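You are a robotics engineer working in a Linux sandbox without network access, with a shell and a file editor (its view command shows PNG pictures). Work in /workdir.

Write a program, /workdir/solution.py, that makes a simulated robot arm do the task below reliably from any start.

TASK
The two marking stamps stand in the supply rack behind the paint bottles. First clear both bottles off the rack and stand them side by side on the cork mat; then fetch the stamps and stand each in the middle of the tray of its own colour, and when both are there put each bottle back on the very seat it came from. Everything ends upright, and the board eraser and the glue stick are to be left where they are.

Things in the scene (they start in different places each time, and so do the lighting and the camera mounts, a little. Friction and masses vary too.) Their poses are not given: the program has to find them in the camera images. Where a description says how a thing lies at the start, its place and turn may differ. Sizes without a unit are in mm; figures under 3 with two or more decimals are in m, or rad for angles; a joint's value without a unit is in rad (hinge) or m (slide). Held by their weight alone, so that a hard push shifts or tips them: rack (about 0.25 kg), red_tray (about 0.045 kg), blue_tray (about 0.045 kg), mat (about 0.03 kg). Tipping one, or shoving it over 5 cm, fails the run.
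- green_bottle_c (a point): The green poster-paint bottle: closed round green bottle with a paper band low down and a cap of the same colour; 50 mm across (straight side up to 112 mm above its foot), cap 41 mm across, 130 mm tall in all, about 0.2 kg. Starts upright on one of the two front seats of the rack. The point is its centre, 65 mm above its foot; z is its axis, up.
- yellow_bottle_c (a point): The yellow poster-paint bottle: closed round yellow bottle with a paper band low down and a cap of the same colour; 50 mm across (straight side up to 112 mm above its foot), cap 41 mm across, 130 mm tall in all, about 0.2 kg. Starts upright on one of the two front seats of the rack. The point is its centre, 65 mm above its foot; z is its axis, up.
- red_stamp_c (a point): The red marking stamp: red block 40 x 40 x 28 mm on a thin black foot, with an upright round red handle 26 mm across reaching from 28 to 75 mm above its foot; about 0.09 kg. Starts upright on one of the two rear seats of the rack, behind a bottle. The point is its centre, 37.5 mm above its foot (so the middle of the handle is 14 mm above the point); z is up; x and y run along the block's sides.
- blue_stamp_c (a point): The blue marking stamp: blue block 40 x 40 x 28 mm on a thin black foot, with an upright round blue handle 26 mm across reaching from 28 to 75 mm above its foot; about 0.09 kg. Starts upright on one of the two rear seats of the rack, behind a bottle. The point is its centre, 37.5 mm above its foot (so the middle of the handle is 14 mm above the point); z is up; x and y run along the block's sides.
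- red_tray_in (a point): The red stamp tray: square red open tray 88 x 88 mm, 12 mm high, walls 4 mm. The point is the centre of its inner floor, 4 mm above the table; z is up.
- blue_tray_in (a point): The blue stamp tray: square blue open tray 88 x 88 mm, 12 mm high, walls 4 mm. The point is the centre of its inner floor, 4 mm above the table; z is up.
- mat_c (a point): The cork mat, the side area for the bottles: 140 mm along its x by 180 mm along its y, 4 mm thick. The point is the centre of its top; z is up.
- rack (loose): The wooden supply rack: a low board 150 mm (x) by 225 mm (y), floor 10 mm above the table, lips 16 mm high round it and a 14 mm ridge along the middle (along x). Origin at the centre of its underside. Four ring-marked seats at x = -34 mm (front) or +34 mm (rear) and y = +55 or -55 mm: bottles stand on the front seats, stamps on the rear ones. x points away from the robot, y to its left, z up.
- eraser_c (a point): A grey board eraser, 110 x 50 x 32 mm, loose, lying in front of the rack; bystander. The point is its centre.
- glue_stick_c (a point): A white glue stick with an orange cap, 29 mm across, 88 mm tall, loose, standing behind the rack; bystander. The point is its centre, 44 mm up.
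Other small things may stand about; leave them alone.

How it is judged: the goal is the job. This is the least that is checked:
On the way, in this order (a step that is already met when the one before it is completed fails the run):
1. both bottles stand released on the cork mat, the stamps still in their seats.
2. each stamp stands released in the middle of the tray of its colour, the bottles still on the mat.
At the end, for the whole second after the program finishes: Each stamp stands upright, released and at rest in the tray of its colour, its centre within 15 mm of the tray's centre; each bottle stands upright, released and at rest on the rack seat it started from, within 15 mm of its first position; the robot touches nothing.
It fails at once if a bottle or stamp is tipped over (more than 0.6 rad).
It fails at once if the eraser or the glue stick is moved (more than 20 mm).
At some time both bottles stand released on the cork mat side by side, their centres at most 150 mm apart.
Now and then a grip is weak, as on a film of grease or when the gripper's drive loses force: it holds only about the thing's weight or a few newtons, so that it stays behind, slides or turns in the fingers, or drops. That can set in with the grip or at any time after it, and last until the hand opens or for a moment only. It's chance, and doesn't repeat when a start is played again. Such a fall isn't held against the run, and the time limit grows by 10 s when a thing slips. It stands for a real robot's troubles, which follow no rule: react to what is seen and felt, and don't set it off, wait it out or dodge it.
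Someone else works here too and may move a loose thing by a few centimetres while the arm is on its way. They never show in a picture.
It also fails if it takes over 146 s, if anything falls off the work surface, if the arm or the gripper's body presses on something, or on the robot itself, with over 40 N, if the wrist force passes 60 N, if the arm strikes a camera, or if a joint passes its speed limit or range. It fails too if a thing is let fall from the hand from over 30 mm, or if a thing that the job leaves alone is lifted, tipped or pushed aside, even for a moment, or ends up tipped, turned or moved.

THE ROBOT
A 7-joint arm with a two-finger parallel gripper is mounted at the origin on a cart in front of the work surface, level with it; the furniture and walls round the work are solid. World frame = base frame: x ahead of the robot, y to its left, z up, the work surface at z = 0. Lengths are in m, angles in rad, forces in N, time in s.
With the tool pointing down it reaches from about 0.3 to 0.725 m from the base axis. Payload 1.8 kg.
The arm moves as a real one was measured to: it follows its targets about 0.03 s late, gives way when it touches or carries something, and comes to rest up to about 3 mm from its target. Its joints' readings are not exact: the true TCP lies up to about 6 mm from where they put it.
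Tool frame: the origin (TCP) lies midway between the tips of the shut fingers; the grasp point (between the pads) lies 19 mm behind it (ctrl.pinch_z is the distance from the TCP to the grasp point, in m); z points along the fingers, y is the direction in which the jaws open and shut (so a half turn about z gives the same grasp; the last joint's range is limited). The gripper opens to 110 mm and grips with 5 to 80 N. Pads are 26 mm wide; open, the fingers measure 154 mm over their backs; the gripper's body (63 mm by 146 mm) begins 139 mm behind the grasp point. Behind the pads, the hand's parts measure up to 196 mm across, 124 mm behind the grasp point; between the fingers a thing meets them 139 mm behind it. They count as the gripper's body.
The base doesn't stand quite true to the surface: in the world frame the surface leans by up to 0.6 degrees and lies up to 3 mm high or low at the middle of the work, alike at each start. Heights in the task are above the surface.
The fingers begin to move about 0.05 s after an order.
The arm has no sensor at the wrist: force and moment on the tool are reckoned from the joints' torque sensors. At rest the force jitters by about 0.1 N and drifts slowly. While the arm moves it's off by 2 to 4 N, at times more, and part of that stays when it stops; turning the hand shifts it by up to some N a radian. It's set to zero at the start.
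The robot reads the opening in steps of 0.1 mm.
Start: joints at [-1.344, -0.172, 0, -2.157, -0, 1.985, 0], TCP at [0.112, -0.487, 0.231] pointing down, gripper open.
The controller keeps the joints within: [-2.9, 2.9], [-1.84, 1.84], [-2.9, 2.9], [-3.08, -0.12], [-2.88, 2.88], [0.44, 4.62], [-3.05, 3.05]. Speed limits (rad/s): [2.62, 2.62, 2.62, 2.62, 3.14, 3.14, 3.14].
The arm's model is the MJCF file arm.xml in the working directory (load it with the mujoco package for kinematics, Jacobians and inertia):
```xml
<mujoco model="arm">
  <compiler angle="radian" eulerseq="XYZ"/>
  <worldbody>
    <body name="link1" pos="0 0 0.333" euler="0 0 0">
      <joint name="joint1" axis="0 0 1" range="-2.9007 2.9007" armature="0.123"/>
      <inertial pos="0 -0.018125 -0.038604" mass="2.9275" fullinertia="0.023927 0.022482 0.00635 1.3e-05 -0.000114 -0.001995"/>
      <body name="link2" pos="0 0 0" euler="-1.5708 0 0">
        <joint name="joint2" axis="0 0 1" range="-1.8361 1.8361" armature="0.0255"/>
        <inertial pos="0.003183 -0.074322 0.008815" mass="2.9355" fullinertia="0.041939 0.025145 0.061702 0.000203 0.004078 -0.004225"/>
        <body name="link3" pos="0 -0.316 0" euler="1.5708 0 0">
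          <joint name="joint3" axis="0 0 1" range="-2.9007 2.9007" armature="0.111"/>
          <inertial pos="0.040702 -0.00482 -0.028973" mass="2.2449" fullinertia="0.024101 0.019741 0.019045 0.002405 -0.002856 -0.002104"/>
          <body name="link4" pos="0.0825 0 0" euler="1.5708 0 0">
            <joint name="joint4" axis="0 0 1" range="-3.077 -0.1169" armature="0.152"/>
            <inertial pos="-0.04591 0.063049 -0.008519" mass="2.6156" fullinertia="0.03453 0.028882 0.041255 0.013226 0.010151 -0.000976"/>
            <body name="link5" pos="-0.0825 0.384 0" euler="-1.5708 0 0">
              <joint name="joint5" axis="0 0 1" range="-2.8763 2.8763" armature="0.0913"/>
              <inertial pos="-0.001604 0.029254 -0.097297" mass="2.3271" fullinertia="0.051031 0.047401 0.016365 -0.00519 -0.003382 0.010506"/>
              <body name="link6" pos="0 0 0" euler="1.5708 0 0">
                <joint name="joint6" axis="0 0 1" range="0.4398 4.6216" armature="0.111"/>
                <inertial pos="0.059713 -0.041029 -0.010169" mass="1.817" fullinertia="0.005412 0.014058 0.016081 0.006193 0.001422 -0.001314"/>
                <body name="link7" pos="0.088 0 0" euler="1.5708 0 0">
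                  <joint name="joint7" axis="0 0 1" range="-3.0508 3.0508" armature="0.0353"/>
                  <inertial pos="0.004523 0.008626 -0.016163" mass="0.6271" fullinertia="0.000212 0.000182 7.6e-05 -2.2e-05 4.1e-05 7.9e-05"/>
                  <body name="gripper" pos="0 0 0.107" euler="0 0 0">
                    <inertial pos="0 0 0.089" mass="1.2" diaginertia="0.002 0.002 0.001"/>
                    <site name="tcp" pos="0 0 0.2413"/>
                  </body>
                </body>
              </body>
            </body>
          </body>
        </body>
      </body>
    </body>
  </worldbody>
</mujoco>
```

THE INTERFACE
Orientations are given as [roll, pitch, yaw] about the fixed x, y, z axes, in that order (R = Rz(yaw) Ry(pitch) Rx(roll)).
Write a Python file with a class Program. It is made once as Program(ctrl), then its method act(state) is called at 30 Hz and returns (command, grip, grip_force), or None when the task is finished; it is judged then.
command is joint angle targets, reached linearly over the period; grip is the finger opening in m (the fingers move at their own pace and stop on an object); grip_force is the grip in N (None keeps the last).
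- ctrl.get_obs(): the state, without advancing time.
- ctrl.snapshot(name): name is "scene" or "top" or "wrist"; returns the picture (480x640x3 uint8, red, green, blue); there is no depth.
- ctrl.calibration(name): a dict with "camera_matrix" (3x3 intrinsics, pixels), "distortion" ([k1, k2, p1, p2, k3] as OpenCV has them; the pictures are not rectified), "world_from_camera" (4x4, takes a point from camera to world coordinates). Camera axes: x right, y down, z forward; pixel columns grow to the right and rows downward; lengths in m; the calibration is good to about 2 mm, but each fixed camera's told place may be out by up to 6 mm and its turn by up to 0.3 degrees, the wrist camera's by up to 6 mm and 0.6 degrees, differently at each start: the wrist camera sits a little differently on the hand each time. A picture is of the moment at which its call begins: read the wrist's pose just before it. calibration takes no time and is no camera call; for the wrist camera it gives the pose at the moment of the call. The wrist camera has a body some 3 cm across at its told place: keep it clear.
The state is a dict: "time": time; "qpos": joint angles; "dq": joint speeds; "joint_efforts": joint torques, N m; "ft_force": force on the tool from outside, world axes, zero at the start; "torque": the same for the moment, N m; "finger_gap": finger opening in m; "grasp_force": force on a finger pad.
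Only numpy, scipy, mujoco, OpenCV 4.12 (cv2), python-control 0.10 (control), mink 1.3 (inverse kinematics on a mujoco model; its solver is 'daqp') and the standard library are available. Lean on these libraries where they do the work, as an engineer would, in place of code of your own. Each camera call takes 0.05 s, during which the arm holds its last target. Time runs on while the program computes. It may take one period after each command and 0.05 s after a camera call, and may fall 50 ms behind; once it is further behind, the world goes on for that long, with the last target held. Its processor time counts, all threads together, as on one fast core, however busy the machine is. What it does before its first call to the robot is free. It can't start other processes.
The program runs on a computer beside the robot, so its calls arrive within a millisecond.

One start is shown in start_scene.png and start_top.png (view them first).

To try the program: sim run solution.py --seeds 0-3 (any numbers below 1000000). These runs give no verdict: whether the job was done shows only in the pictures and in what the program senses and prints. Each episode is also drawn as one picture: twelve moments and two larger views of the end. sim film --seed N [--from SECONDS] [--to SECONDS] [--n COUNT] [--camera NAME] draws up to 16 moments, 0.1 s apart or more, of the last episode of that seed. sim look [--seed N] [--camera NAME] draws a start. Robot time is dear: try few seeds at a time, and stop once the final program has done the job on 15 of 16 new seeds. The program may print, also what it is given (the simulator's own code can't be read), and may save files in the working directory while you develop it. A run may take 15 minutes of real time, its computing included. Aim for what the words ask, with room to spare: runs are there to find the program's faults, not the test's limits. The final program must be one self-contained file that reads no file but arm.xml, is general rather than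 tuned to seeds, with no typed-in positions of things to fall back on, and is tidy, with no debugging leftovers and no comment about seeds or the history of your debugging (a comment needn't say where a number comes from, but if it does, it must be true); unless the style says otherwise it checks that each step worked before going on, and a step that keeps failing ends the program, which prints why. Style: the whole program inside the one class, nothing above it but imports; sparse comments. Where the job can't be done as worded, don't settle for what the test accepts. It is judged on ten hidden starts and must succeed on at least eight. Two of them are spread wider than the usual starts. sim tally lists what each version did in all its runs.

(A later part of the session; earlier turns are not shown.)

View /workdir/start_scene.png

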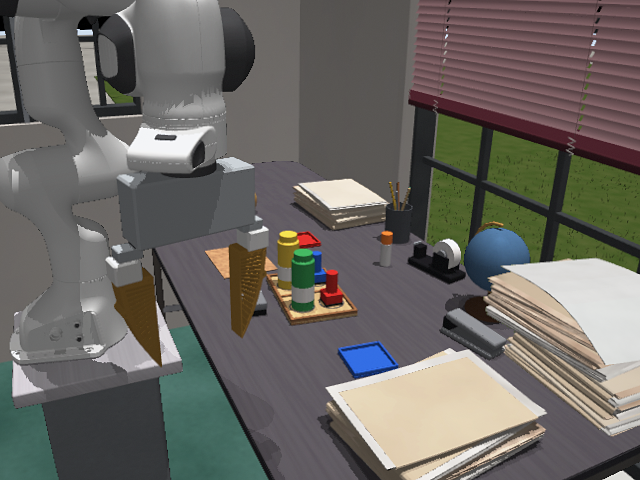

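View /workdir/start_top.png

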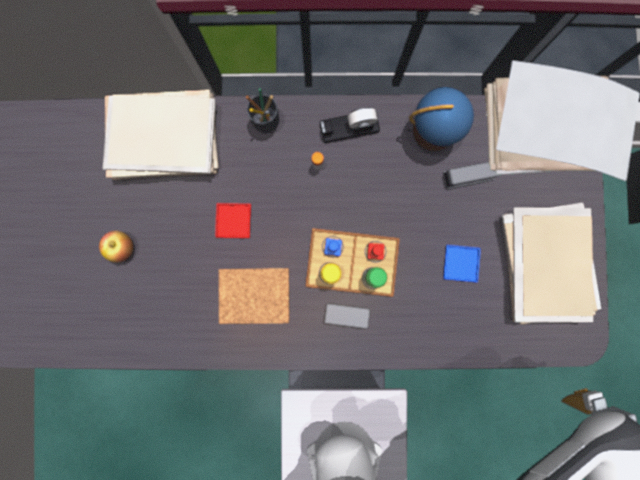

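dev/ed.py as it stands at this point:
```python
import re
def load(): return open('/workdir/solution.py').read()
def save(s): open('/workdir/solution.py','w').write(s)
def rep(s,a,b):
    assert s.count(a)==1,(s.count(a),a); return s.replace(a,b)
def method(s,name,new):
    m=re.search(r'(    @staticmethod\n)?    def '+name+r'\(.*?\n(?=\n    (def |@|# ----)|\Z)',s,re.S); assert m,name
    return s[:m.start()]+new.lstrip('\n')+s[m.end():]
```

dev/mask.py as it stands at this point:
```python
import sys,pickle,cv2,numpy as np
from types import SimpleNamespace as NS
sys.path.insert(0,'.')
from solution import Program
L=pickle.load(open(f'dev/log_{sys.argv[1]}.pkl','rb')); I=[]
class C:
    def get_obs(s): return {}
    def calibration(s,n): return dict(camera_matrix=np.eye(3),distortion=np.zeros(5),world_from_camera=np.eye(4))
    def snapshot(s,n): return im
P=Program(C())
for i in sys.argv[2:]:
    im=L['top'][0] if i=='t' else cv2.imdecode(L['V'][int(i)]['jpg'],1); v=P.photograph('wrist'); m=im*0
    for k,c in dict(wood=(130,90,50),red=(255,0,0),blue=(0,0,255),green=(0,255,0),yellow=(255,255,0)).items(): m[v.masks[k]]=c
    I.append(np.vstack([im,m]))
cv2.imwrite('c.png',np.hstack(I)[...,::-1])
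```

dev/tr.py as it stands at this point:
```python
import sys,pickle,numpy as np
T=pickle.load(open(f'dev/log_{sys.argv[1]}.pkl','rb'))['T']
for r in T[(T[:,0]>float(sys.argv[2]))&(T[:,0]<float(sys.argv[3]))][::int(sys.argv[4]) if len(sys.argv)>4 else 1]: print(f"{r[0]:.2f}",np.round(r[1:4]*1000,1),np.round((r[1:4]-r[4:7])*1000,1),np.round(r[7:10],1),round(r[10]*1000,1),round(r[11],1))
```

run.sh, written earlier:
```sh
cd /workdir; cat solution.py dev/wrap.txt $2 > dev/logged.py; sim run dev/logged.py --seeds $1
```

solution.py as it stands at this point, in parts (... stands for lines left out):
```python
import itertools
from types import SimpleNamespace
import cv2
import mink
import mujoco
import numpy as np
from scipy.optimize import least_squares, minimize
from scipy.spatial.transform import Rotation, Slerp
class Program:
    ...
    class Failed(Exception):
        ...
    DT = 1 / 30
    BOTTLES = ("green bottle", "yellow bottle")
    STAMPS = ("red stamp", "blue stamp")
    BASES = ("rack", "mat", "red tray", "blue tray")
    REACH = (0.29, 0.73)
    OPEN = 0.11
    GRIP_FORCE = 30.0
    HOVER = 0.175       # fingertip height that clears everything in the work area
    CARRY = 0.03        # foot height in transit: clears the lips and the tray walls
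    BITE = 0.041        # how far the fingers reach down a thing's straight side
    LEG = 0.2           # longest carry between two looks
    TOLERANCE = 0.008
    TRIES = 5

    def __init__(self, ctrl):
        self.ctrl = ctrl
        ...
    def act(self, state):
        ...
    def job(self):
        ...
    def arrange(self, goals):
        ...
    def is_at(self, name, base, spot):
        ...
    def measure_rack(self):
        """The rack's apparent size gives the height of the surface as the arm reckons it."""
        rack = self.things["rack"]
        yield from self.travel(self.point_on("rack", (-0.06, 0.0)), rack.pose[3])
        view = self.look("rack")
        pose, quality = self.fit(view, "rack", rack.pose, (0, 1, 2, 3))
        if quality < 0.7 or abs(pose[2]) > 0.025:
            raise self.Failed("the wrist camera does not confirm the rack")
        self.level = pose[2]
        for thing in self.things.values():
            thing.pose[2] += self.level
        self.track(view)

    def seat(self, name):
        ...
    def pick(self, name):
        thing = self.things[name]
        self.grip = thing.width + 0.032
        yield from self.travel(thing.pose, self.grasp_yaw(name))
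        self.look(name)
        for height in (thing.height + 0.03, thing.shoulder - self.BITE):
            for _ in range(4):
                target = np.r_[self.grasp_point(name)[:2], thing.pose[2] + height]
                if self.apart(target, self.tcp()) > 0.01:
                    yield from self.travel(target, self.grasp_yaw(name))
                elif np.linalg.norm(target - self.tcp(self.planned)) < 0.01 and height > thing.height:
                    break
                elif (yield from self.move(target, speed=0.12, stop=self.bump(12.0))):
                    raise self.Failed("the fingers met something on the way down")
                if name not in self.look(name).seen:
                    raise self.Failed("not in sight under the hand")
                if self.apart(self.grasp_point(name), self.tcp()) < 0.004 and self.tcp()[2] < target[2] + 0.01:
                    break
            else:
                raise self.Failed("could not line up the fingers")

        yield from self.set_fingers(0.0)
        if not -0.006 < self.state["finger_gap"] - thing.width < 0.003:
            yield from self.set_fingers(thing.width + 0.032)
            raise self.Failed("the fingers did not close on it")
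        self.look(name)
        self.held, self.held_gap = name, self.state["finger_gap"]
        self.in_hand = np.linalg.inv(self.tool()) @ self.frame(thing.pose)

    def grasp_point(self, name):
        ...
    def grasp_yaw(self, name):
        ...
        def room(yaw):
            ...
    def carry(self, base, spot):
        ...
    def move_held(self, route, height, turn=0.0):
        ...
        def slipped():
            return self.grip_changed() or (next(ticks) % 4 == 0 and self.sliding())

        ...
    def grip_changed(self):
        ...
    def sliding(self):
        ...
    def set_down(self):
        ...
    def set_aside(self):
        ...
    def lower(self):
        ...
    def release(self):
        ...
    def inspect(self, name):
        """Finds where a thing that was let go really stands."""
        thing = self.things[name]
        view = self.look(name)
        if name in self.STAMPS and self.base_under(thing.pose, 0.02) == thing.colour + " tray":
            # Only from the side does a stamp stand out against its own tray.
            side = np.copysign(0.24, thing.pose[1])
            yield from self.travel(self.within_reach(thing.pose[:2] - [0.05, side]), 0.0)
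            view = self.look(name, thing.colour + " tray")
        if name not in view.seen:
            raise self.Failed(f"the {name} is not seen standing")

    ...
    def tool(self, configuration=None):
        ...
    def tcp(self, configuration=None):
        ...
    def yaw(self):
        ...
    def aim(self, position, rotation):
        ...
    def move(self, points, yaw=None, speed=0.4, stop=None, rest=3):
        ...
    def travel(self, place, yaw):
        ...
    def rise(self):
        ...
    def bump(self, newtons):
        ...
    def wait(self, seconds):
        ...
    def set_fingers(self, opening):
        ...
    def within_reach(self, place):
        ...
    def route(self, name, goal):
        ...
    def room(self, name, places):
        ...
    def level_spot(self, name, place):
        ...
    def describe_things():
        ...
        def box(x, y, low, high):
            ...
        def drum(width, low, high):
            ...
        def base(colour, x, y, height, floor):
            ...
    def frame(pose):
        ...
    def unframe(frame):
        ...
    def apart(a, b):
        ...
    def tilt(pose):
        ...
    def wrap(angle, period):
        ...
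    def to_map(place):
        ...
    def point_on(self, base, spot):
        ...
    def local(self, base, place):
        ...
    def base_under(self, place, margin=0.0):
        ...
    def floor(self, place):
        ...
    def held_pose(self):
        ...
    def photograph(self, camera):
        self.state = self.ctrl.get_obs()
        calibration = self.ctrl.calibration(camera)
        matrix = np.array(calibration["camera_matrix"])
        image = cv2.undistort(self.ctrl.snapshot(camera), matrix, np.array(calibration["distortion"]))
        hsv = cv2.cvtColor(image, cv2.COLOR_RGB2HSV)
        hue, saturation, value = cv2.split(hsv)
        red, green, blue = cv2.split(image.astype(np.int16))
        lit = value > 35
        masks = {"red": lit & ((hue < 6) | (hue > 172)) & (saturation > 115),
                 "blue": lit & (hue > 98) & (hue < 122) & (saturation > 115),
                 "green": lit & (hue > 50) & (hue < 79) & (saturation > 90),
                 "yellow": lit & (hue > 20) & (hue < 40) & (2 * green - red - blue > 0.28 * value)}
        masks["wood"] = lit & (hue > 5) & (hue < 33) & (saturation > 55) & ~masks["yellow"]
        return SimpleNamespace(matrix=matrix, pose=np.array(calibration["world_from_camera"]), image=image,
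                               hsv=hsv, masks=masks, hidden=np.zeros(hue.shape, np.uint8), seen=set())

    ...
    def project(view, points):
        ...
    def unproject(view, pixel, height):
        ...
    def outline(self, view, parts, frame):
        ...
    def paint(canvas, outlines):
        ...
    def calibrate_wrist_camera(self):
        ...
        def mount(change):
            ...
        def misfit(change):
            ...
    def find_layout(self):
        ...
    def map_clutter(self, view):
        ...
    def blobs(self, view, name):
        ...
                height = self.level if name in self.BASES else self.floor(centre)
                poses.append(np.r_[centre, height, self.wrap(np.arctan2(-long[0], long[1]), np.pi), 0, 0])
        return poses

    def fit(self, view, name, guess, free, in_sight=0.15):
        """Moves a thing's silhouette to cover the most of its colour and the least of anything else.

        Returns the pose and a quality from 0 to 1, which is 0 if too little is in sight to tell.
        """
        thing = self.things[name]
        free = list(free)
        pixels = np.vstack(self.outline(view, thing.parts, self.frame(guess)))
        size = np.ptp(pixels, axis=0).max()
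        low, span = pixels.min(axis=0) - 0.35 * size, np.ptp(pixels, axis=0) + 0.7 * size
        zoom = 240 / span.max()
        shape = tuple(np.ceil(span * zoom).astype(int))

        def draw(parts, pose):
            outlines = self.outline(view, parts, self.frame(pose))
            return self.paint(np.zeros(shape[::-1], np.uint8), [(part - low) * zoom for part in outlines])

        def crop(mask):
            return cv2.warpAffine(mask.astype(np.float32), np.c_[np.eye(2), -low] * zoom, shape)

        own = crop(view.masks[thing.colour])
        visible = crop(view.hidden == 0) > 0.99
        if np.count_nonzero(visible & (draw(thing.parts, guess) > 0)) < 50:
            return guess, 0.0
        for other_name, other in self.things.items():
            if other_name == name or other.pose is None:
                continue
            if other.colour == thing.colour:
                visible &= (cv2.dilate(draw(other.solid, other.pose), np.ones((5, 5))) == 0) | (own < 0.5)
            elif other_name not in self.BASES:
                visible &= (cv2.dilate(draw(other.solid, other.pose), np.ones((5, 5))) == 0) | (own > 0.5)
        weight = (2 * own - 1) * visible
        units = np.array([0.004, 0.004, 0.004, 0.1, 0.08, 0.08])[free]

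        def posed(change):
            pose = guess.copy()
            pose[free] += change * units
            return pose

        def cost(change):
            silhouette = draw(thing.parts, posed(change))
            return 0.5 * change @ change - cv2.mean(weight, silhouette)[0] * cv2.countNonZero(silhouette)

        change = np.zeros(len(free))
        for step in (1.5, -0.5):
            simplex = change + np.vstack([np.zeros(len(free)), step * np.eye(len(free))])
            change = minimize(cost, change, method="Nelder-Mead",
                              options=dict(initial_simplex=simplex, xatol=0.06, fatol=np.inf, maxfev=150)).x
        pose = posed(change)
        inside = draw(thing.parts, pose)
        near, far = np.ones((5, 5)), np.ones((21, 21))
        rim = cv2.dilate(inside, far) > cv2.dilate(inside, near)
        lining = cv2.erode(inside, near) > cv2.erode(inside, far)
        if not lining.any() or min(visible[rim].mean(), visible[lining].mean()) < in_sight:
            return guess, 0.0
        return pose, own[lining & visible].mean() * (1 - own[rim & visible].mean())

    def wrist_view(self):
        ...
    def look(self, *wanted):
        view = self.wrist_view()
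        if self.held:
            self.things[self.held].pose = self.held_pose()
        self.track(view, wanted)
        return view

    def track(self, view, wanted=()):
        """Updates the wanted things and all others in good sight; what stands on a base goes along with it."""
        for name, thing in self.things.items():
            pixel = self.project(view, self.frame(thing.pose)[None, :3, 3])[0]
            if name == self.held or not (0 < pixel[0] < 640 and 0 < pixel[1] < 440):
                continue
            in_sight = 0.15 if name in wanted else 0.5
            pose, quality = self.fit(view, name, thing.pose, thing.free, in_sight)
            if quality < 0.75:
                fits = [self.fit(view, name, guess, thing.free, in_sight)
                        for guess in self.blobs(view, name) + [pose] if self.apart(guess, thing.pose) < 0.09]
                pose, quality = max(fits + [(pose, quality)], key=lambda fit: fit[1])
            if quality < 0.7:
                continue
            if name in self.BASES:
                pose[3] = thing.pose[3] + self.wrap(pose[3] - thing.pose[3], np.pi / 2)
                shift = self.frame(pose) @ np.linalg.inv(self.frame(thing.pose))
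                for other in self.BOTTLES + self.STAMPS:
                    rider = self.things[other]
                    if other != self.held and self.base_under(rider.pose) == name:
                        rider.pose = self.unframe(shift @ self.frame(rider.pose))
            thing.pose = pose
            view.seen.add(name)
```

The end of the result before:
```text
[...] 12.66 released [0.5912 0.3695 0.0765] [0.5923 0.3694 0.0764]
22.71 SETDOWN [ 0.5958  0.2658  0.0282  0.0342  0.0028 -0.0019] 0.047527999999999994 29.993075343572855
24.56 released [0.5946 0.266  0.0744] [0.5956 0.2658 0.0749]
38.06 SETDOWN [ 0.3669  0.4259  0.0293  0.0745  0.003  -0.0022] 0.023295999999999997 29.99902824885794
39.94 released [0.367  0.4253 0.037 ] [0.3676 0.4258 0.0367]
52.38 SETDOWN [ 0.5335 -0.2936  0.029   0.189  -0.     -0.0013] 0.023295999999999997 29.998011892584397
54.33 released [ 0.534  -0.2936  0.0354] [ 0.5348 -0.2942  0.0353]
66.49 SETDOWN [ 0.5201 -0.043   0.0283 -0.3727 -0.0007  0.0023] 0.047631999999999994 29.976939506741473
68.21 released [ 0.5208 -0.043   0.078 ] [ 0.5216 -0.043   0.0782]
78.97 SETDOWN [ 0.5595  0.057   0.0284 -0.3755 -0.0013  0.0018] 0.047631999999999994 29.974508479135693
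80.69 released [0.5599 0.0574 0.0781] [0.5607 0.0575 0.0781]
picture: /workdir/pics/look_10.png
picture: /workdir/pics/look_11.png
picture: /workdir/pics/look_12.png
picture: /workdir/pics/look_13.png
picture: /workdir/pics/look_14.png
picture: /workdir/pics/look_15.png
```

```bash
cd /workdir; python -c "
import cv2,numpy as np
I=[cv2.imread(f'pics/look_{i}.png') for i in range(10,16)]
cv2.imwrite('m.png',np.vstack([np.hstack(I[i*3:i*3+3]) for i in range(2)]))"
python - <<'E'
import sys; sys.path.insert(0,'dev')
from ed import *
s=load()
a=s.index('        lit = value > 35'); b=s.index('        return SimpleNamespace(matrix=matrix')
s=s[:a]+'''        lit = value > 30
        masks = {"red": lit & ((hue < 8) | (hue > 170)) & (green < 0.52 * red),
                 "blue": lit & (blue > 1.25 * np.maximum(red, green) + 4),
                 "green": lit & (green > red + 6) & (green > 1.32 * blue + 4),
                 "yellow": lit & (green <= red + 6) & ((2 * green - red - blue > 0.28 * value) & (hue > 20)
                                                       | (hue > 19) & (hue < 33) & (saturation > 135))}
        masks["wood"] = (lit & (hue > 5) & (hue < 33) & (saturation > np.where(value > 200, 50, 95))
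                         & ~masks["yellow"] & ~masks["red"])
'''+s[b:]
s=rep(s,"hsv=hsv, masks","masks")
s=rep(s,'''        hsv = cv2.cvtColor(image, cv2.COLOR_RGB2HSV)
        hue, saturation, value = cv2.split(hsv)
''','''        hue, saturation, value = cv2.split(cv2.cvtColor(image, cv2.COLOR_RGB2HSV))
''')
s=s.replace("return guess, 0.0","return guess, -1.0")
s=rep(s,"which is 0 if too little","or -1 if too little")
s=method(s,'sliding','''
    def slide(self, view):
        """How far the held thing is seen to hang from where it was gripped; None if it can't be seen."""
        expected = self.held_pose()
        pose, quality = self.fit(view, self.held, expected, (2,))
        return None if quality < 0 else np.inf if quality < 0.5 else expected[2] - pose[2]
''')
s=rep(s,'''            return self.grip_changed() or (next(ticks) % 4 == 0 and self.sliding())
''','''            if self.grip_changed():
                return True
            slide = self.slide(self.wrist_view()) if next(ticks) % 4 == 0 else None
            return slide is not None and abs(slide - self.slide_bias) > 0.005
''')
s=rep(s,'''        self.look(name)
        self.held, self.held_gap = name, self.state["finger_gap"]
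        self.in_hand = np.linalg.inv(self.tool()) @ self.frame(thing.pose)
''','''        view = self.look(name)
        self.held, self.held_gap = name, self.state["finger_gap"]
        self.in_hand = np.linalg.inv(self.tool()) @ self.frame(thing.pose)
        self.slide_bias = np.clip(self.slide(view) or 0.0, -0.005, 0.005)
''')
s=method(s,'track','''
    def track(self, view, wanted=()):
        """Updates the wanted things and all others in good sight; what stands on a base goes along with it."""
        for name, thing in self.things.items():
            pixel = self.project(view, self.frame(thing.pose)[None, :3, 3])[0]
            if name == self.held or not (0 < pixel[0] < 640 and 0 < pixel[1] < 440):
                continue
            in_sight, enough = (0.15, 0.62) if name in wanted else (0.5, 0.85)
            pose, quality = self.fit(view, name, thing.pose, thing.free, in_sight)
            if 0 <= quality < 0.8:
                fits = [self.fit(view, name, guess, thing.free, in_sight)
                        for guess in self.blobs(view, name) + [pose] if self.apart(guess, thing.pose) < 0.09]
                pose, quality = max(fits + [(pose, quality)], key=lambda fit: fit[1])
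            turn = self.wrap(pose[3] - thing.pose[3], np.pi if name in ("rack", "mat") else np.pi / 2)
            if quality < enough or abs(turn) > np.pi / 4:
                continue
            pose[3] = thing.pose[3] + turn
            shift = self.frame(pose) @ np.linalg.inv(self.frame(thing.pose))
            for other in self.BOTTLES + self.STAMPS:
                rider = self.things[other]
                if other != self.held and self.base_under(rider.pose) == name:
                    rider.pose = self.unframe(shift @ self.frame(rider.pose))
            thing.pose = pose
            view.seen.add(name)
''')
s=rep(s,"if quality < 0.7 or abs(pose[2])","if quality < 0.6 or abs(pose[2])")
save(s)
w=open('dev/wrap.txt').read()
w=w.replace("""        for n,g,r,q,f in s.fl:
            if q>.7 and np.hypot(*(r-g)[:2])>.012: print(f"   [{s.state['time']:.1f} jump {n} {np.hypot(*(r-g)[:2])*1000:.0f}]")""","""        for n in v.seen:
            d=s.apart(old[n],s.things[n].pose)
            if d>.012: print(f"   [{s.state['time']:.1f} look {len(s.V)-1} jump {n} {d*1000:.0f}]")
        for n in a:
            q=max([f[3] for f in s.fl if f[0]==n],default=-1)
            if 0<=q<.8: print(f"   [{s.state['time']:.1f} look {len(s.V)-1} lowq {n} {q:.2f}]")""").replace("        s.fl=[]\n        v=","        s.fl=[]; old={k:t.pose.copy() for k,t in s.things.items()}\n        v=")
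open('dev/wrap.txt','w').write(w)
E
python dev/mask.py 0.5779 0 24 53 t
```

View /workdir/m.png

View /workdir/c.png

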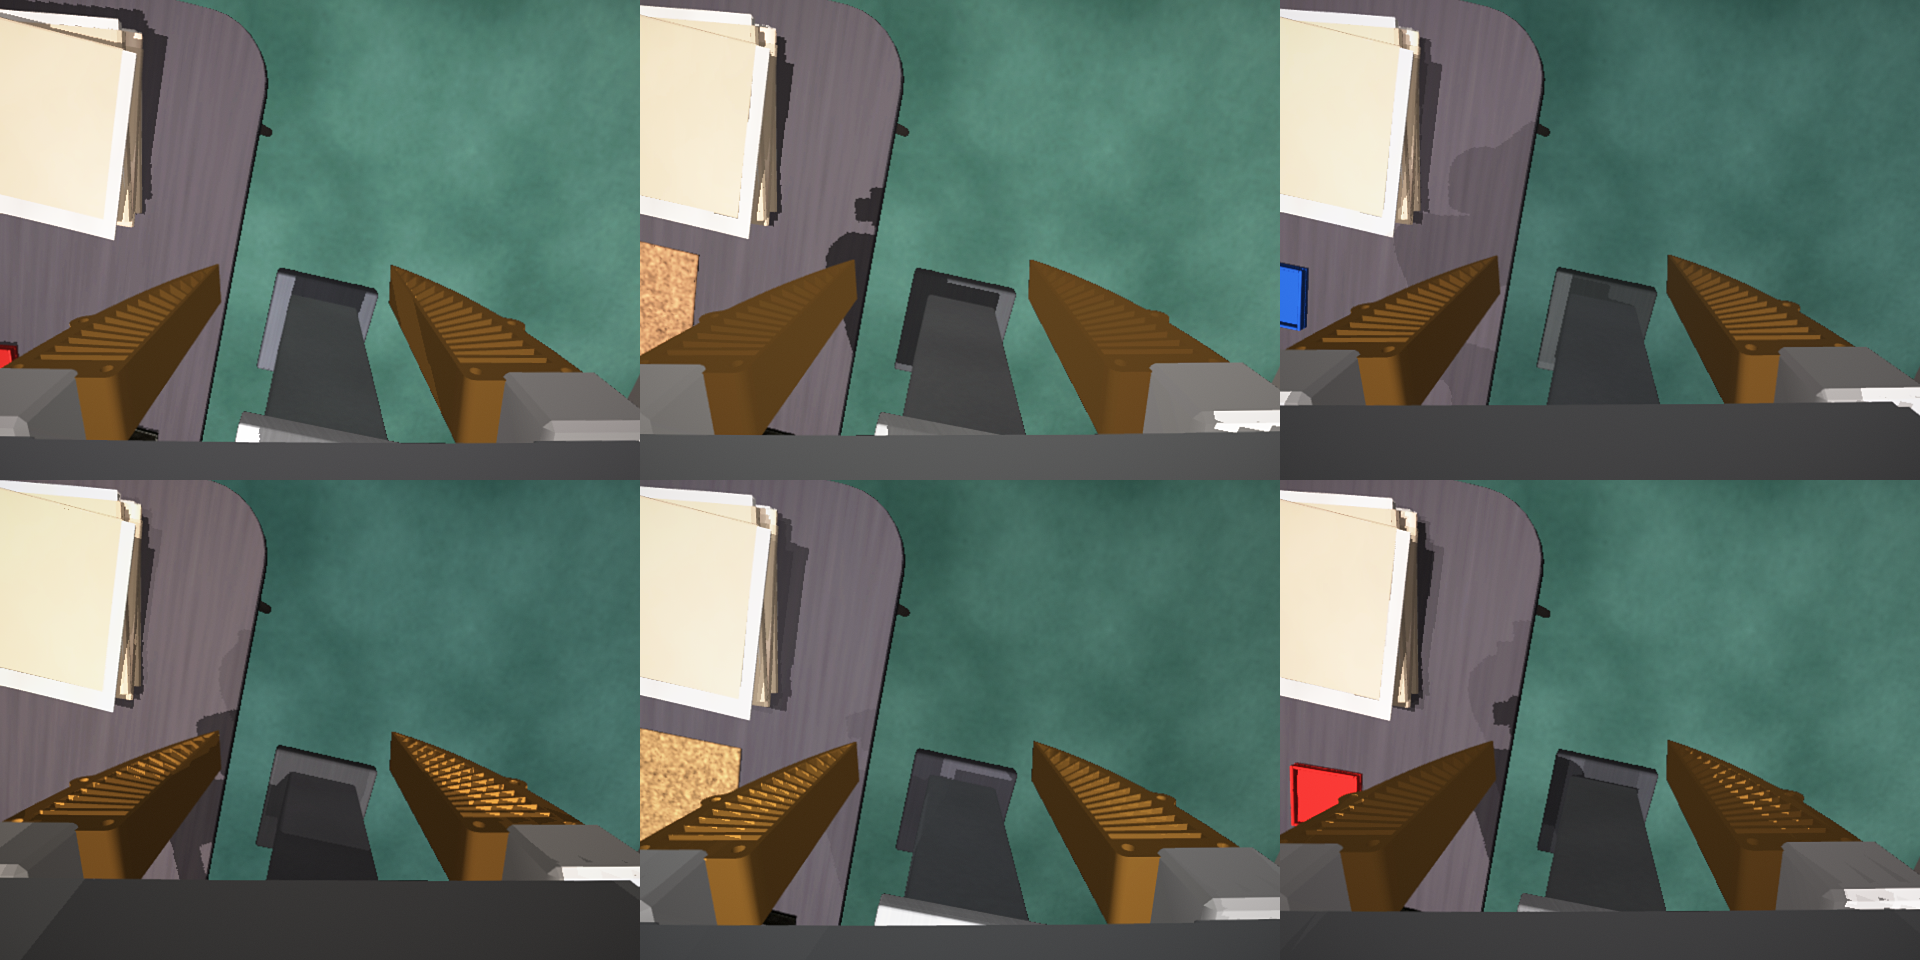

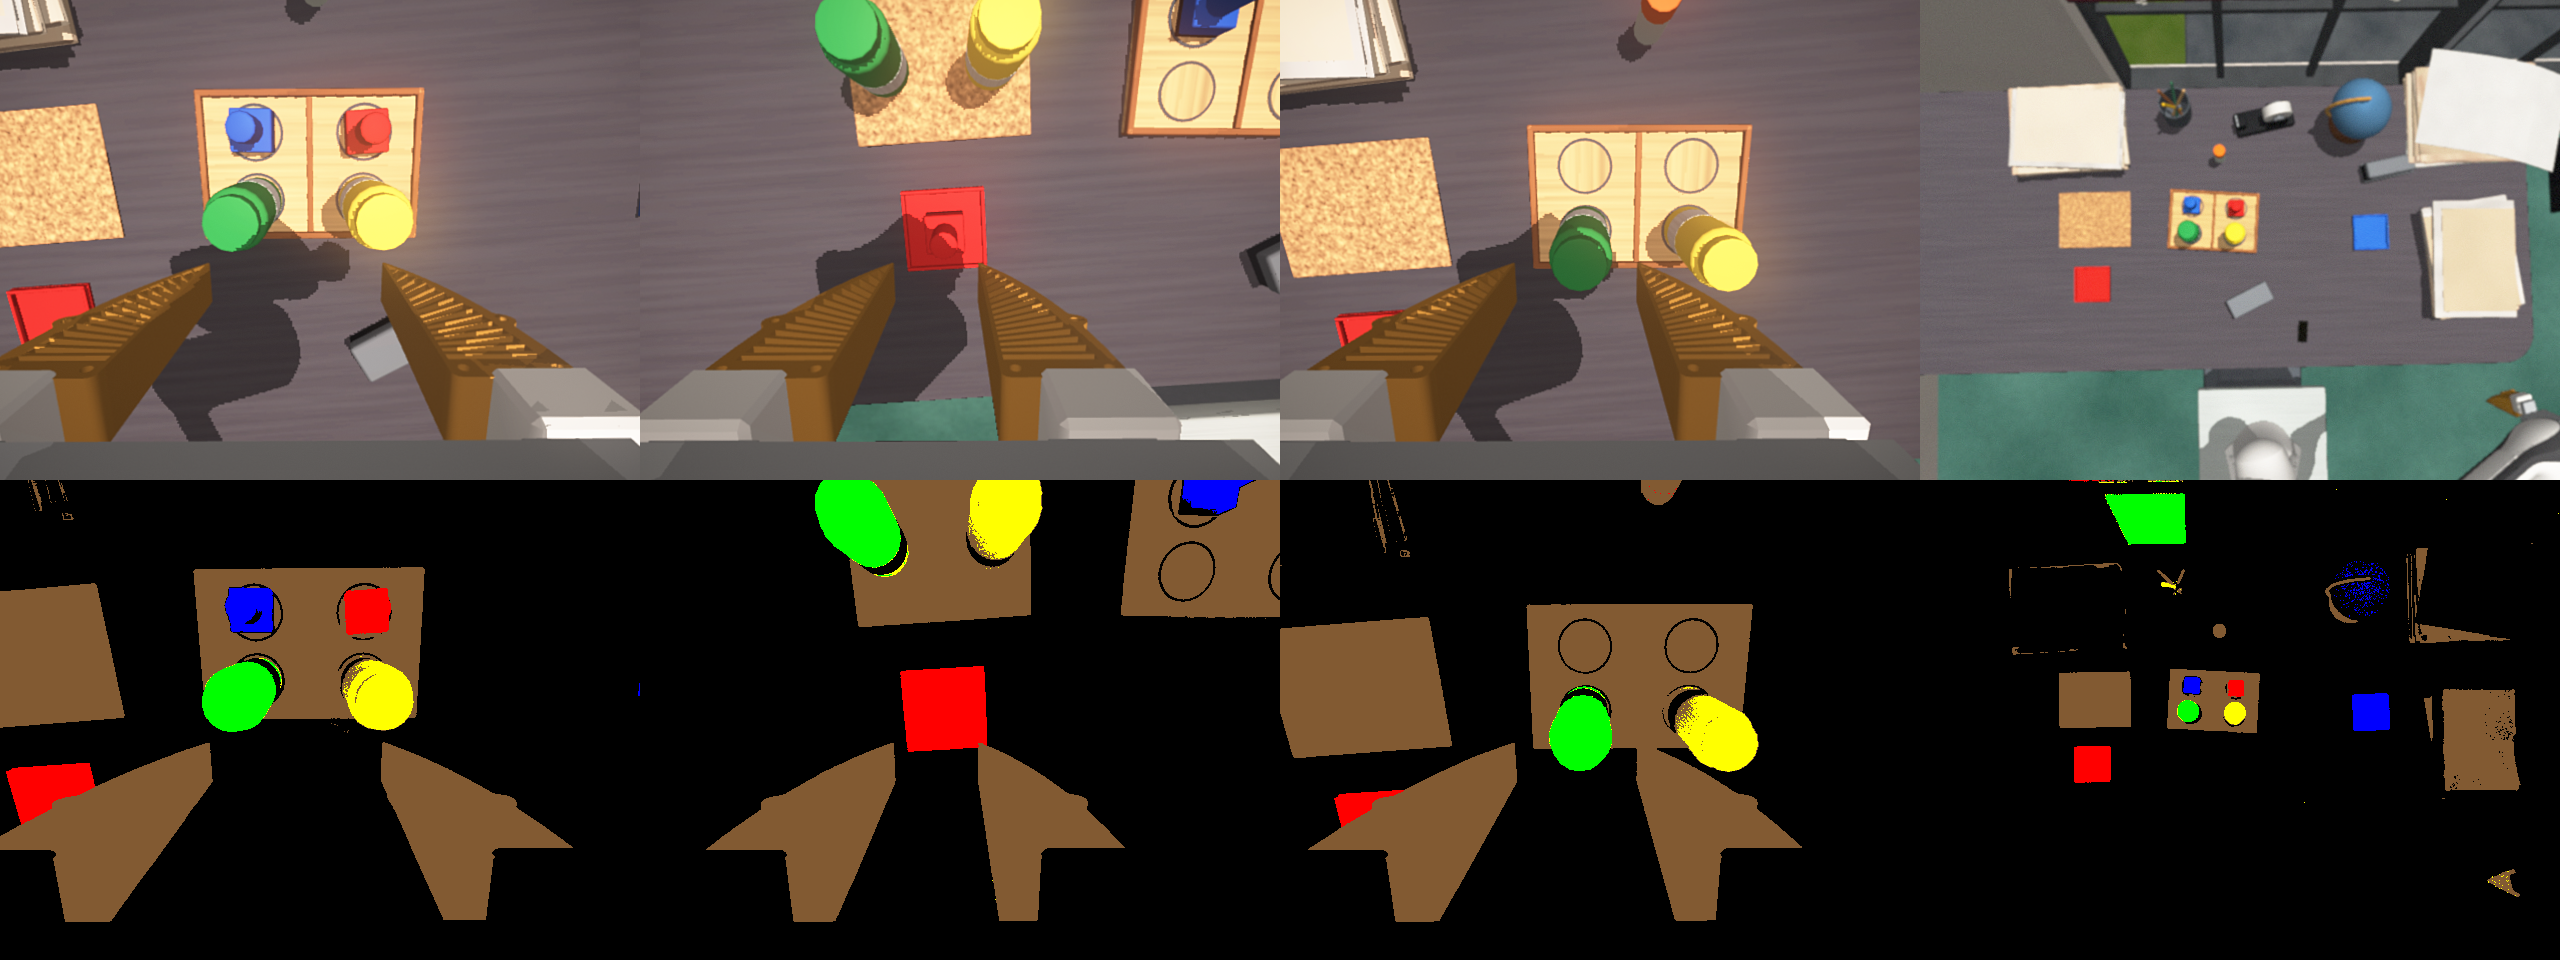

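```bash
cd /workdir; time bash dev/run.sh 2-5
```

```text
seed 2: ran (79.56 s, 0.24 s of it while the program computed)
  peaks (forces smoothed over 0.04 s; joint_speed as a share of its limit): {'wrist_N': 6.75, 'joint_speed': 0.64}; upsets: ['mat was moved 19 mm at 7.6 s']
  printed:
       [8.7 look 5 jump mat 19]
    Done: stamps in their trays, bottles back on their seats.
    log 0.5356 level -0.0023 [('gb', 'rack', [-35.1, -54.2]), ('yb', 'rack', [-34.7, 54.6]), ('rs', 'red tray', [-1.1, 0.9]), ('bs', 'blue tray', [-0.5, -1.1])]
seed 3: ran (3.86 s, 0.14 s of it while the program computed)
  peaks (forces smoothed over 0.04 s; joint_speed as a share of its limit): {'wrist_N': 3.08, 'joint_speed': 0.37}; upsets: ['mat was moved 25 mm at 1.1 s']
  printed:
       [2.5 look 0 jump mat 29]
       [2.5 look 0 lowq rack 0.56]
    Giving up: the wrist camera does not confirm the rack
    log 0.5985 level 0.0 [('gb', 'rack', [-32.8, 59.7]), ('yb', 'rack', [-32.4, -49.9]), ('rs', 'rack', [39.1, -48.8]), ('bs', 'rack', [37.8, 60.1])]
seed 4: ran (92.32 s, 0.19 s of it while the program computed)
  peaks (forces smoothed over 0.04 s; joint_speed as a share of its limit): {'wrist_N': 6.02, 'joint_speed': 0.43}
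  printed:
       [47.1 look 26 jump blue tray 12]
    Done: stamps in their trays, bottles back on their seats.
    log 0.6621 level -0.002 [('gb', 'rack', [-33.5, -54.5]), ('yb', 'rack', [-33.3, 54.5]), ('rs', 'red tray', [0.9, -0.9]), ('bs', 'blue tray', [-0.6, 0.5])]
seed 5: ran (81.97 s, 0.32 s of it while the program computed)
  peaks (forces smoothed over 0.04 s; joint_speed as a share of its limit): {'wrist_N': 7.32, 'joint_speed': 0.45}
  printed:
       [2.6 look 0 lowq rack 0.68]
    30.1 s, red stamp: it slipped
    Done: stamps in their trays, bottles back on their seats.
    log 0.6402 level -0.0009 [('gb', 'rack', [-33.7, -56.4]), ('yb', 'rack', [-32.4, 53.0]), ('rs', 'red tray', [-1.2, -0.2]), ('bs', 'blue tray', [-2.5, 1.0])]
seed 2 drawn, picture: /workdir/pics/film_8_2.png
seed 3 drawn, picture: /workdir/pics/film_8_3.png
seed 4 drawn, picture: /workdir/pics/film_8_4.png
seed 5 drawn, picture: /workdir/pics/film_8_5.png
4 run

real	4m23.084s
user	0m0.033s
sys	0m0.008s
```

```bash
cd /workdir; python dev/mask.py 0.5985 0 t; mv c.png c1.png;  python dev/mask.py 0.6402 0 t; python -c "
import cv2,numpy as np
cv2.imwrite('c.png',np.hstack([cv2.imread('c1.png'),cv2.imread('c.png')]))"; awk '$1>28 && $1<42' dev/log_0.6402.txt | cut -c1-200;  python dev/tr.py 0.6402 29.6 30.4
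```

View /workdir/c.png

```text
28.32 look 16 [0.6869 0.0799 0.1132] rack 0.4 q0.69; rack 77.7 q0.69; rack 0.5 q0.68; *red stamp 0.3 q0.99; blue stamp 0.2 q0.97
29.60 look 17 [0.6869 0.0798 0.0423] rack 0.6 q0.72; rack 47.6 q0.73; rack 0.1 q0.73; *red stamp 0.8 q1.00; blue stamp 1.1 q0.98
29.92 look 18 [0.6875 0.0799 0.0432] rack 0.3 q0.71; rack 27.7 q0.70; rack 0.3 q0.70; *red stamp 0.6 q1.00; blue stamp 0.7 q0.98
29.92   held red stamp [ 0.   0.  -0.4] 1.0
29.92 gap 0.023295999999999997 30.915542972445564 [-0.0009 -0.0004  0.0342]
30.33 look 19 [0.6871 0.0798 0.0429] rack 1.0 q0.70; rack 28.8 q0.70; rack 0.2 q0.71; blue stamp 0.3 q0.98
30.33   held red stamp [-0.3  0.1 -1.5] 1.0
32.72 look 20 [0.687  0.0797 0.1738] rack 0.3 q0.96; blue tray 0.0 q1.00; *red stamp 1.2 q0.98; blue stamp 0.5 q0.97
32.72 INSPECT red stamp [ 0.6876  0.0796  0.0091 -0.1993  0.      0.    ] rack [34.7883 53.9946]
32.72 PICK red stamp [ 0.6876  0.0796  0.0091 -0.1993  0.      0.    ] level -0.0009177359948116481
33.43 look 21 [0.6869 0.0797 0.1733] rack 0.3 q0.96; blue tray 0.1 q1.00; *red stamp 0.5 q0.98; blue stamp 0.2 q0.96
34.65 look 22 [0.6869 0.0796 0.1132] rack 0.6 q0.68; rack 77.6 q0.70; rack 0.2 q0.70; blue tray 0.3 q1.00; *red stamp 0.4 q1.00; blue stamp 0.4 q0.97
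35.93 look 23 [0.6868 0.0796 0.0423] rack 0.8 q0.71; rack 47.4 q0.73; rack 0.3 q0.73; *red stamp 0.7 q1.00; blue stamp 1.2 q0.98
36.25 look 24 [0.687  0.0797 0.0427] rack 0.4 q0.71; rack 27.0 q0.71; rack 0.4 q0.72; *red stamp 0.4 q1.00; blue stamp 0.4 q0.99
36.25   held red stamp [ 0.   0.  -0.3] 1.0
36.25 gap 0.022567999999999998 30.04705123086986 [-0.0006 -0.0003  0.0336]
36.43   held red stamp [ 0.   0.  -0.3] 1.0
36.62   held red stamp [ 0.   0.  -0.4] 1.0
36.80   held red stamp [ 0.   0.  -0.4] 1.0
36.98   held red stamp [ 0.   0.  -0.4] 1.0
37.17   held red stamp [ 0.   0.  -0.4] 1.0
37.32 look 25 [0.687  0.0797 0.061 ] rack 0.3 q0.70; rack 0.2 q0.70; *red tray 4.8 q1.00; blue stamp 0.5 q0.98
37.50   held red stamp [ 0.   0.  -0.4] 1.0
37.68   held red stamp [ 0.   0.  -0.4] 1.0
37.87   held red stamp [ 0.   0.  -0.4] 1.0
38.05   held red stamp [ 0.   0.  -0.4] 1.0
38.23   held red stamp [ 0.   0.  -0.3] 1.0
38.42   held red stamp [0. 0. 0.] 1.0
38.60   held red stamp [0. 0. 0.] 1.0
38.78   held red stamp [0.  0.  0.5] 0.99
38.97   held red stamp [0. 0. 0.] 0.98
39.15   held red stamp [0. 0. 0.] -1.0
39.33   held red stamp [0. 0. 0.] -1.0
39.52   held red stamp [0. 0. 0.] -1.0
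39.70   held red stamp [0. 0. 0.] -1.0
39.82 look 26 [0.6405 0.272  0.0616] *red tray 3.2 q1.00
40.00   held red stamp [0. 0. 0.] -1.0
40.18   held red stamp [0. 0. 0.] -1.0
40.37   held red stamp [0. 0. 0.] -1.0
40.55   held red stamp [0. 0. 0.] -1.0
40.73   held red stamp [0. 0. 0.] -1.0
40.78 look 27 [0.6416 0.2691 0.0616] *red tray 0.2 q1.00
40.78 SETDOWN [ 0.641   0.2694  0.028   0.1599  0.0013 -0.0018] 0.022567999999999998 29.9837129883768
29.68 [686.9  79.8  42.3] [-0.6  0.2 -0.8] [-1.3 -2.   0.8] 58.0 0.0
29.72 [686.9  79.8  42.3] [-0.6  0.2 -0.8] [-1.3 -2.1  1. ] 56.4 0.0
29.75 [686.9  79.8  42.3] [-0.6  0.2 -0.8] [-1.5 -2.1  0.9] 48.9 0.0
29.78 [686.9  79.8  42.3] [-0.6  0.2 -0.8] [-1.7 -2.1  1.9] 38.1 1.4
29.82 [687.3  80.   42.8] [-0.1  0.4 -0.3] [-1.6 -2.5  4.8] 25.7 3.5
29.85 [687.6  80.   43.4] [0.2 0.3 0.3] [-1.4 -3.   1.2] 23.3 30.9
29.88 [687.7  80.   43.5] [0.2 0.3 0.4] [-0.9 -2.6  0.4] 23.3 30.9
29.92 [687.5  79.9  43.2] [0.  0.3 0.1] [-1.3 -2.6  0.1] 23.3 30.9
30.00 [687.1  79.9  42.9] [-0.3  0.2 -0.2] [-1.2 -2.7  1.5] 23.3 17.1
30.03 [687.1  79.9  42.9] [-0.3  0.2 -0.3] [-1.4 -2.9  1.7] 24.6 5.6
30.07 [687.1  79.8  42.9] [-0.3  0.2 -0.3] [-1.3 -2.8  2. ] 25.0 3.4
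30.10 [687.1  79.8  42.9] [-0.3  0.2 -0.3] [-1.3 -2.8  1.9] 25.1 2.9
30.13 [687.1  79.8  42.9] [-0.3  0.2 -0.3] [-1.3 -2.8  1.9] 25.2 2.7
30.17 [687.1  79.8  42.9] [-0.3  0.2 -0.3] [-1.2 -2.9  1.9] 25.2 2.7
30.20 [687.1  79.8  42.9] [-0.3  0.2 -0.3] [-1.2 -2.9  1.8] 25.2 2.6
30.23 [687.1  79.8  42.9] [-0.3  0.2 -0.3] [-1.3 -2.8  1.9] 25.2 2.7
30.27 [687.1  79.8  42.9] [-0.3  0.2 -0.3] [-1.3 -2.8  1.9] 25.2 2.6
30.30 [687.1  79.8  42.9] [-0.3  0.2 -0.3] [-1.2 -2.7  1.9] 25.2 2.7
30.33 [687.1  79.8  42.9] [-0.3  0.2 -0.3] [-1.2 -2.7  1.9] 25.2 2.6
```

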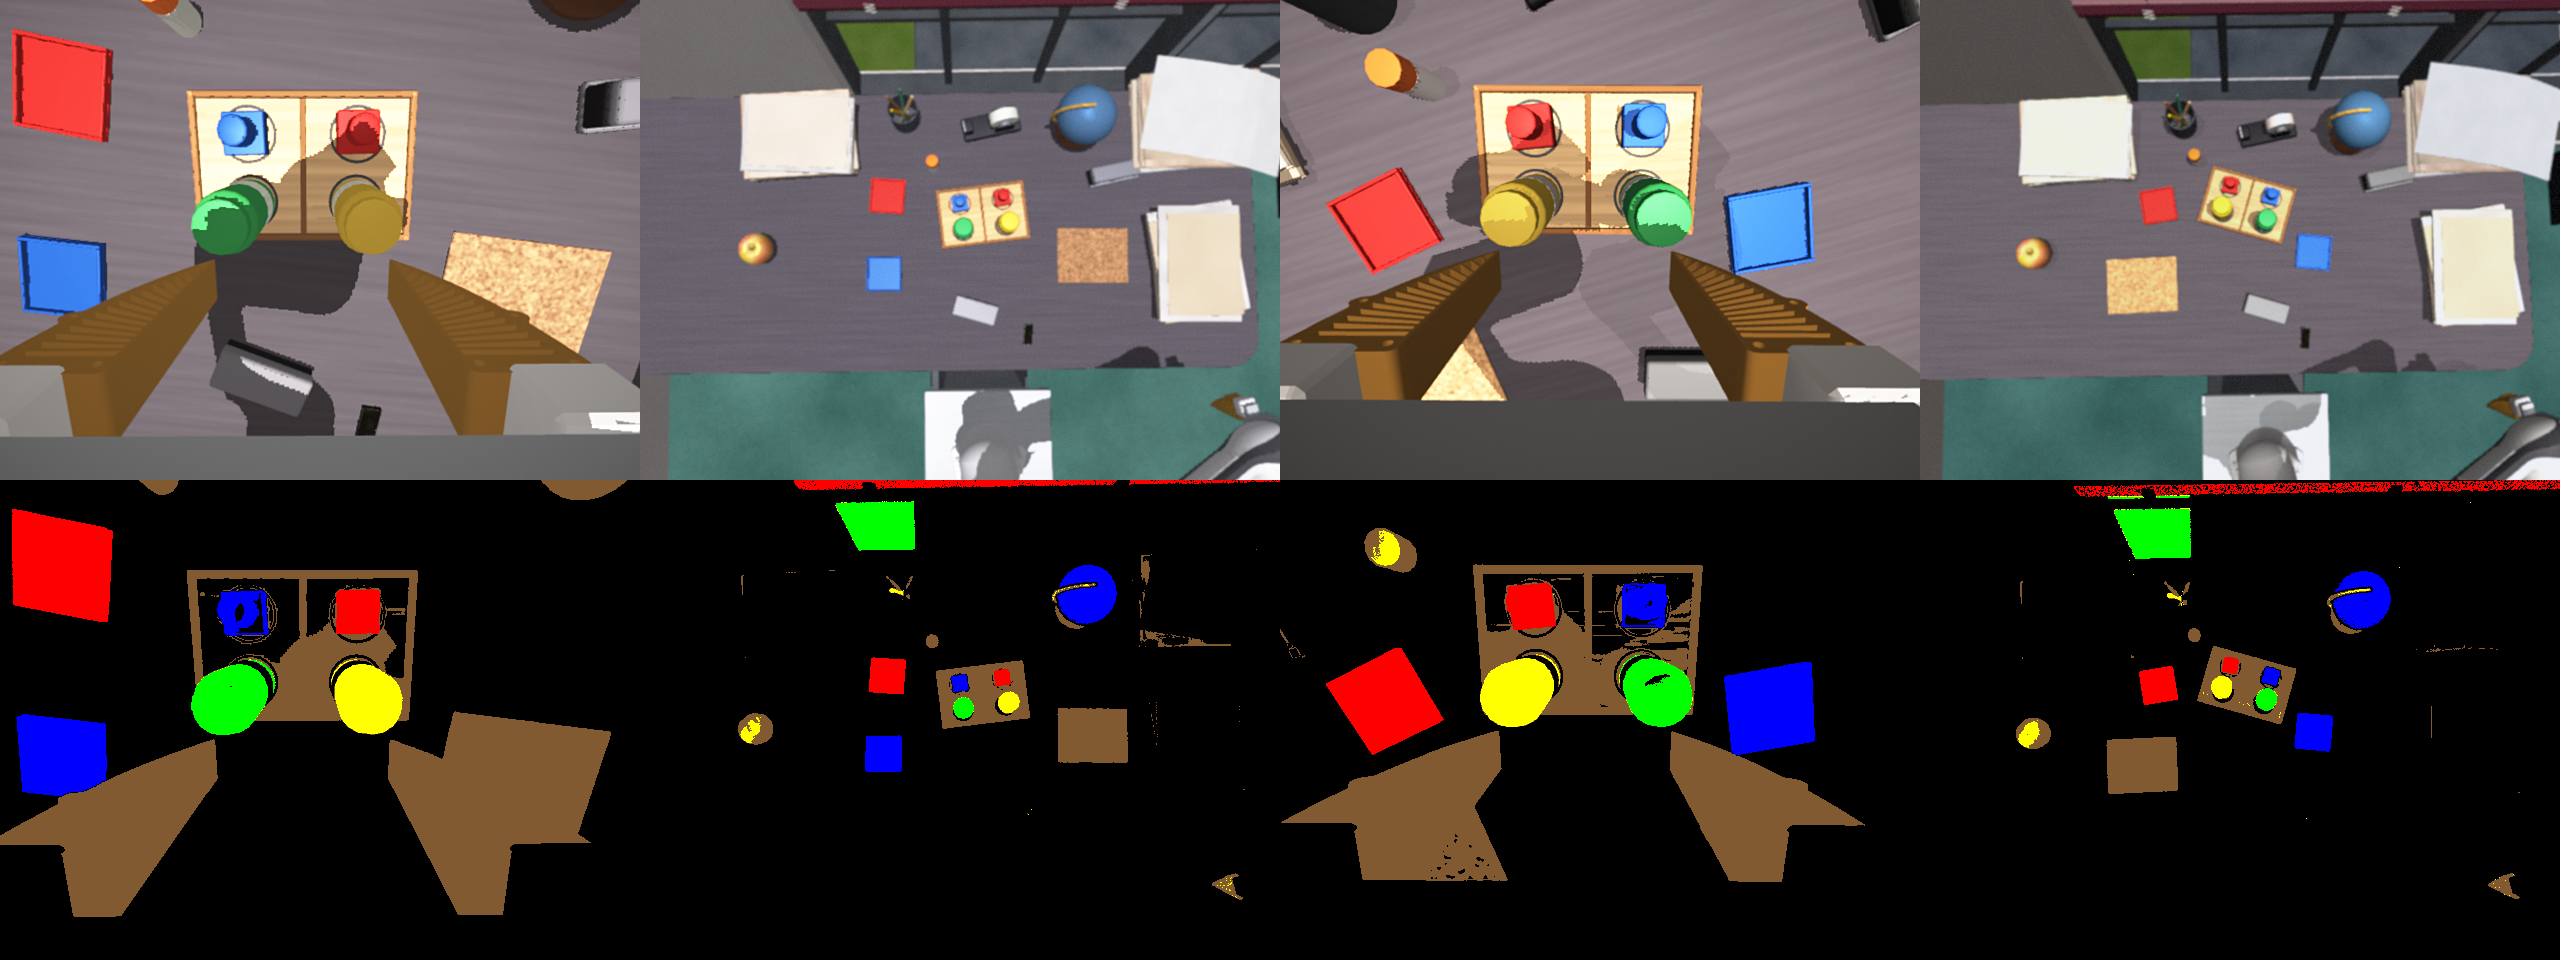

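```bash
cd /workdir; python - <<'E'
import sys; sys.path.insert(0,'dev')
from ed import *
s=load()
a=s.index('        red, green, blue = cv2.split'); b=s.index('        return SimpleNamespace(matrix=matrix')
s=s[:a]+'''        red, green, blue = cv2.split(image.astype(np.float32))
        glaring = value > 235
        masks = {"red": ((hue < 8) | (hue > 170)) & (green < 0.52 * red) | glaring & (hue < 4) & (saturation > 90),
                 "blue": (blue > 1.25 * np.maximum(red, green) + 4) | glaring & (blue > red + 70) & (blue >= green),
                 "green": (green > red + 6) & (green > 1.32 * blue + 4) | glaring & (green > np.maximum(red, blue) + 30),
                 "yellow": (green <= red + 6) & ((hue > 20) & (2 * green - red - blue > 0.28 * value)
                                                 | (hue > 19) & (hue < 33) & (saturation > 135))}
        wood = (hue > 5) & (hue < 36) & (saturation > np.where(value > 200, 50, 95)) | glaring & (red >= blue + 4)
        masks["wood"] = wood & ~np.any(list(masks.values()), axis=0)
        masks = {colour: mask & (value > 30) for colour, mask in masks.items()}
'''+s[b:]
s=rep(s,"CARRY = 0.03  ","CARRY = 0.029 ")
s=rep(s,"BITE = 0.041","BITE = 0.038")
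s=rep(s,"self.fit(view, self.held, expected, (2,))","self.fit(view, self.held, expected, (2,), in_sight=0.07)")
save(s)
w=open('dev/wrap.txt').read()
w=w.replace("def fit(s,v,n,g,f,*a):","def fit(s,v,n,g,f,*a,**k):").replace("super().fit(v,n,g,f,*a)","super().fit(v,n,g,f,*a,**k)")
open('dev/wrap.txt','w').write(w)
E
cat > dev/replay.py <<'E'
import sys,pickle,cv2,numpy as np,glob
sys.path.insert(0,'.')
from solution import Program
np.set_printoptions(precision=1,suppress=True,linewidth=200)
class C:
    def get_obs(s): return {}
    def calibration(s,n): return dict(camera_matrix=K,distortion=np.zeros(5),world_from_camera=pose)
    def snapshot(s,n): return im
for f in sys.argv[1:] or sorted(glob.glob('dev/log_*.pkl')):
    L=pickle.load(open(f,'rb')); P=Program(C()); im,K,pose=L['top']
    Q=[];of=P.fit
    def fit(*a,**k):
        r=of(*a,**k);Q.append(f"{a[1][:1]}{a[1].split()[-1][:1]}{r[1]:.2f}");return r
    P.fit=fit; P.find_layout(); P.fit=of; print(f,' '.join(Q))
    Q={};Z={}
    for i,V in enumerate(L['V']):
        im=cv2.imdecode(V['jpg'],1);K=V['K'];pose=V['pose']; v=P.photograph('wrist'); v.hidden=np.unpackbits(V['hidden']).reshape(480,640)
        for n,p in V['things'].items(): P.things[n].pose=p
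        for n in V['seen']|({'rack'} if i==0 else set()):
            t=P.things[n]; r,q=P.fit(v,n,t.pose,t.free,.5)
            if q>=0: Q.setdefault(n,[]).append((round(float(q),2),i))
            if i<4 and (n=='rack' or 'bottle' in n):
                r,q=P.fit(v,n,t.pose,sorted(set(t.free)|{2}),.3)
                if q>0: Z.setdefault(n,[]).append(round((r[2]-(0 if n=='rack' else .01))*1000,1).item())
    print('  ',{n:min(q) for n,q in Q.items()}); print('  ',Z)
E
python dev/replay.py
```

```text
dev/log_0.5356.pkl rr0.39 rr0.96 rr0.41 rt0.99 bt0.83 mm0.07 mm1.00 gb0.88 gb-1.00 yb0.92 rs0.81 rs-1.00 bs0.82
   {'yellow bottle': (0.98, 50), 'blue tray': (1.0, 0), 'red stamp': (0.97, 15), 'blue stamp': (0.96, 0), 'red tray': (1.0, 0), 'rack': (0.95, 38), 'green bottle': (0.98, 0), 'mat': (1.0, 1)}
   {'yellow bottle': [-3.2, -3.2, -1.4, -1.5], 'rack': [-2.3, -0.5, -0.1, 0.0], 'green bottle': [-2.5, -4.2, -0.7, -1.7]}
dev/log_0.5732.pkl rr0.51 rr0.52 rr0.38 rr0.95 rt0.98 bt0.94 mm0.40 mm0.40 mm0.99 gb0.91 gb-1.00 yb0.93 rs0.89 rs-1.00 bs0.88
   {'yellow bottle': (0.95, 0), 'blue tray': (1.0, 0), 'red stamp': (0.98, 0), 'blue stamp': (0.95, 11), 'rack': (0.95, 32), 'green bottle': (0.96, 0), 'mat': (1.0, 5), 'red tray': (1.0, 7)}
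   {'yellow bottle': [-4.4, -1.9, -1.2, -0.6], 'rack': [-2.2, -3.0, -2.1, -1.9], 'green bottle': [-2.4, -4.4, -1.4, -2.3]}
dev/log_0.5779.pkl rr0.12 rr0.40 rr0.98 rt0.97 bt0.91 mm0.00 mm1.00 gb-1.00 gb0.83 yb0.94 rs0.76 rs-1.00 bs0.76
   {'yellow bottle': (0.87, 0), 'mat': (1.0, 0), 'red stamp': (0.95, 1), 'rack': (0.97, 15), 'green bottle': (0.97, 0), 'blue stamp': (0.88, 8), 'red tray': (1.0, 7), 'blue tray': (1.0, 8)}
   {'yellow bottle': [-3.2], 'rack': [-0.3, -0.6, -0.1, -0.1], 'green bottle': [-2.6, -2.4, -0.6, -0.1]}
dev/log_0.5985.pkl rr0.38 rr0.34 rr0.97 rt0.99 bt0.91 mm0.99 mm0.20 gb-1.00 gb0.86 yb0.83 rs0.70 rs0.00 bs0.79
   {'yellow bottle': (0.96, 0), 'mat': (1.0, 0), 'blue tray': (1.0, 0), 'rack': (0.98, 0), 'red stamp': (0.96, 0), 'blue stamp': (0.94, 0), 'red tray': (1.0, 0), 'green bottle': (0.96, 0)}
   {'yellow bottle': [-3.3], 'rack': [-0.3], 'green bottle': [-1.1]}
dev/log_0.6402.pkl rr0.40 rr0.25 rr0.95 rt0.99 bt0.92 mm1.00 mm0.04 gb0.90 gb-1.00 yb0.91 rs-1.00 rs0.63 bs0.81
   {'yellow bottle': (0.96, 0), 'blue tray': (1.0, 0), 'red stamp': (0.93, 0), 'blue stamp': (0.94, 0), 'red tray': (1.0, 0), 'rack': (0.94, 28), 'green bottle': (0.97, 0), 'mat': (1.0, 6)}
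   {'yellow bottle': [-3.8, -2.2, -1.6, -0.6], 'rack': [-0.9, -1.5, -0.9, -0.7], 'green bottle': [-2.7, -3.1, -1.4, -1.8]}
dev/log_0.6621.pkl rr0.38 rr0.37 rr0.97 rt0.99 bt0.91 mm0.99 mm0.05 gb0.85 gb-1.00 yb0.90 rs0.55 rs-1.00 bs0.76
   {'yellow bottle': (0.97, 0), 'red stamp': (0.94, 1), 'blue stamp': (0.91, 25), 'red tray': (0.89, 31), 'rack': (0.95, 25), 'green bottle': (0.98, 39), 'mat': (0.99, 16), 'blue tray': (1.0, 26)}
   {'yellow bottle': [-4.6, -4.6, -1.9, -1.4], 'rack': [-2.0, -1.4, -0.9, -0.7], 'green bottle': [-6.1, -5.4, -1.6, -1.8]}
```

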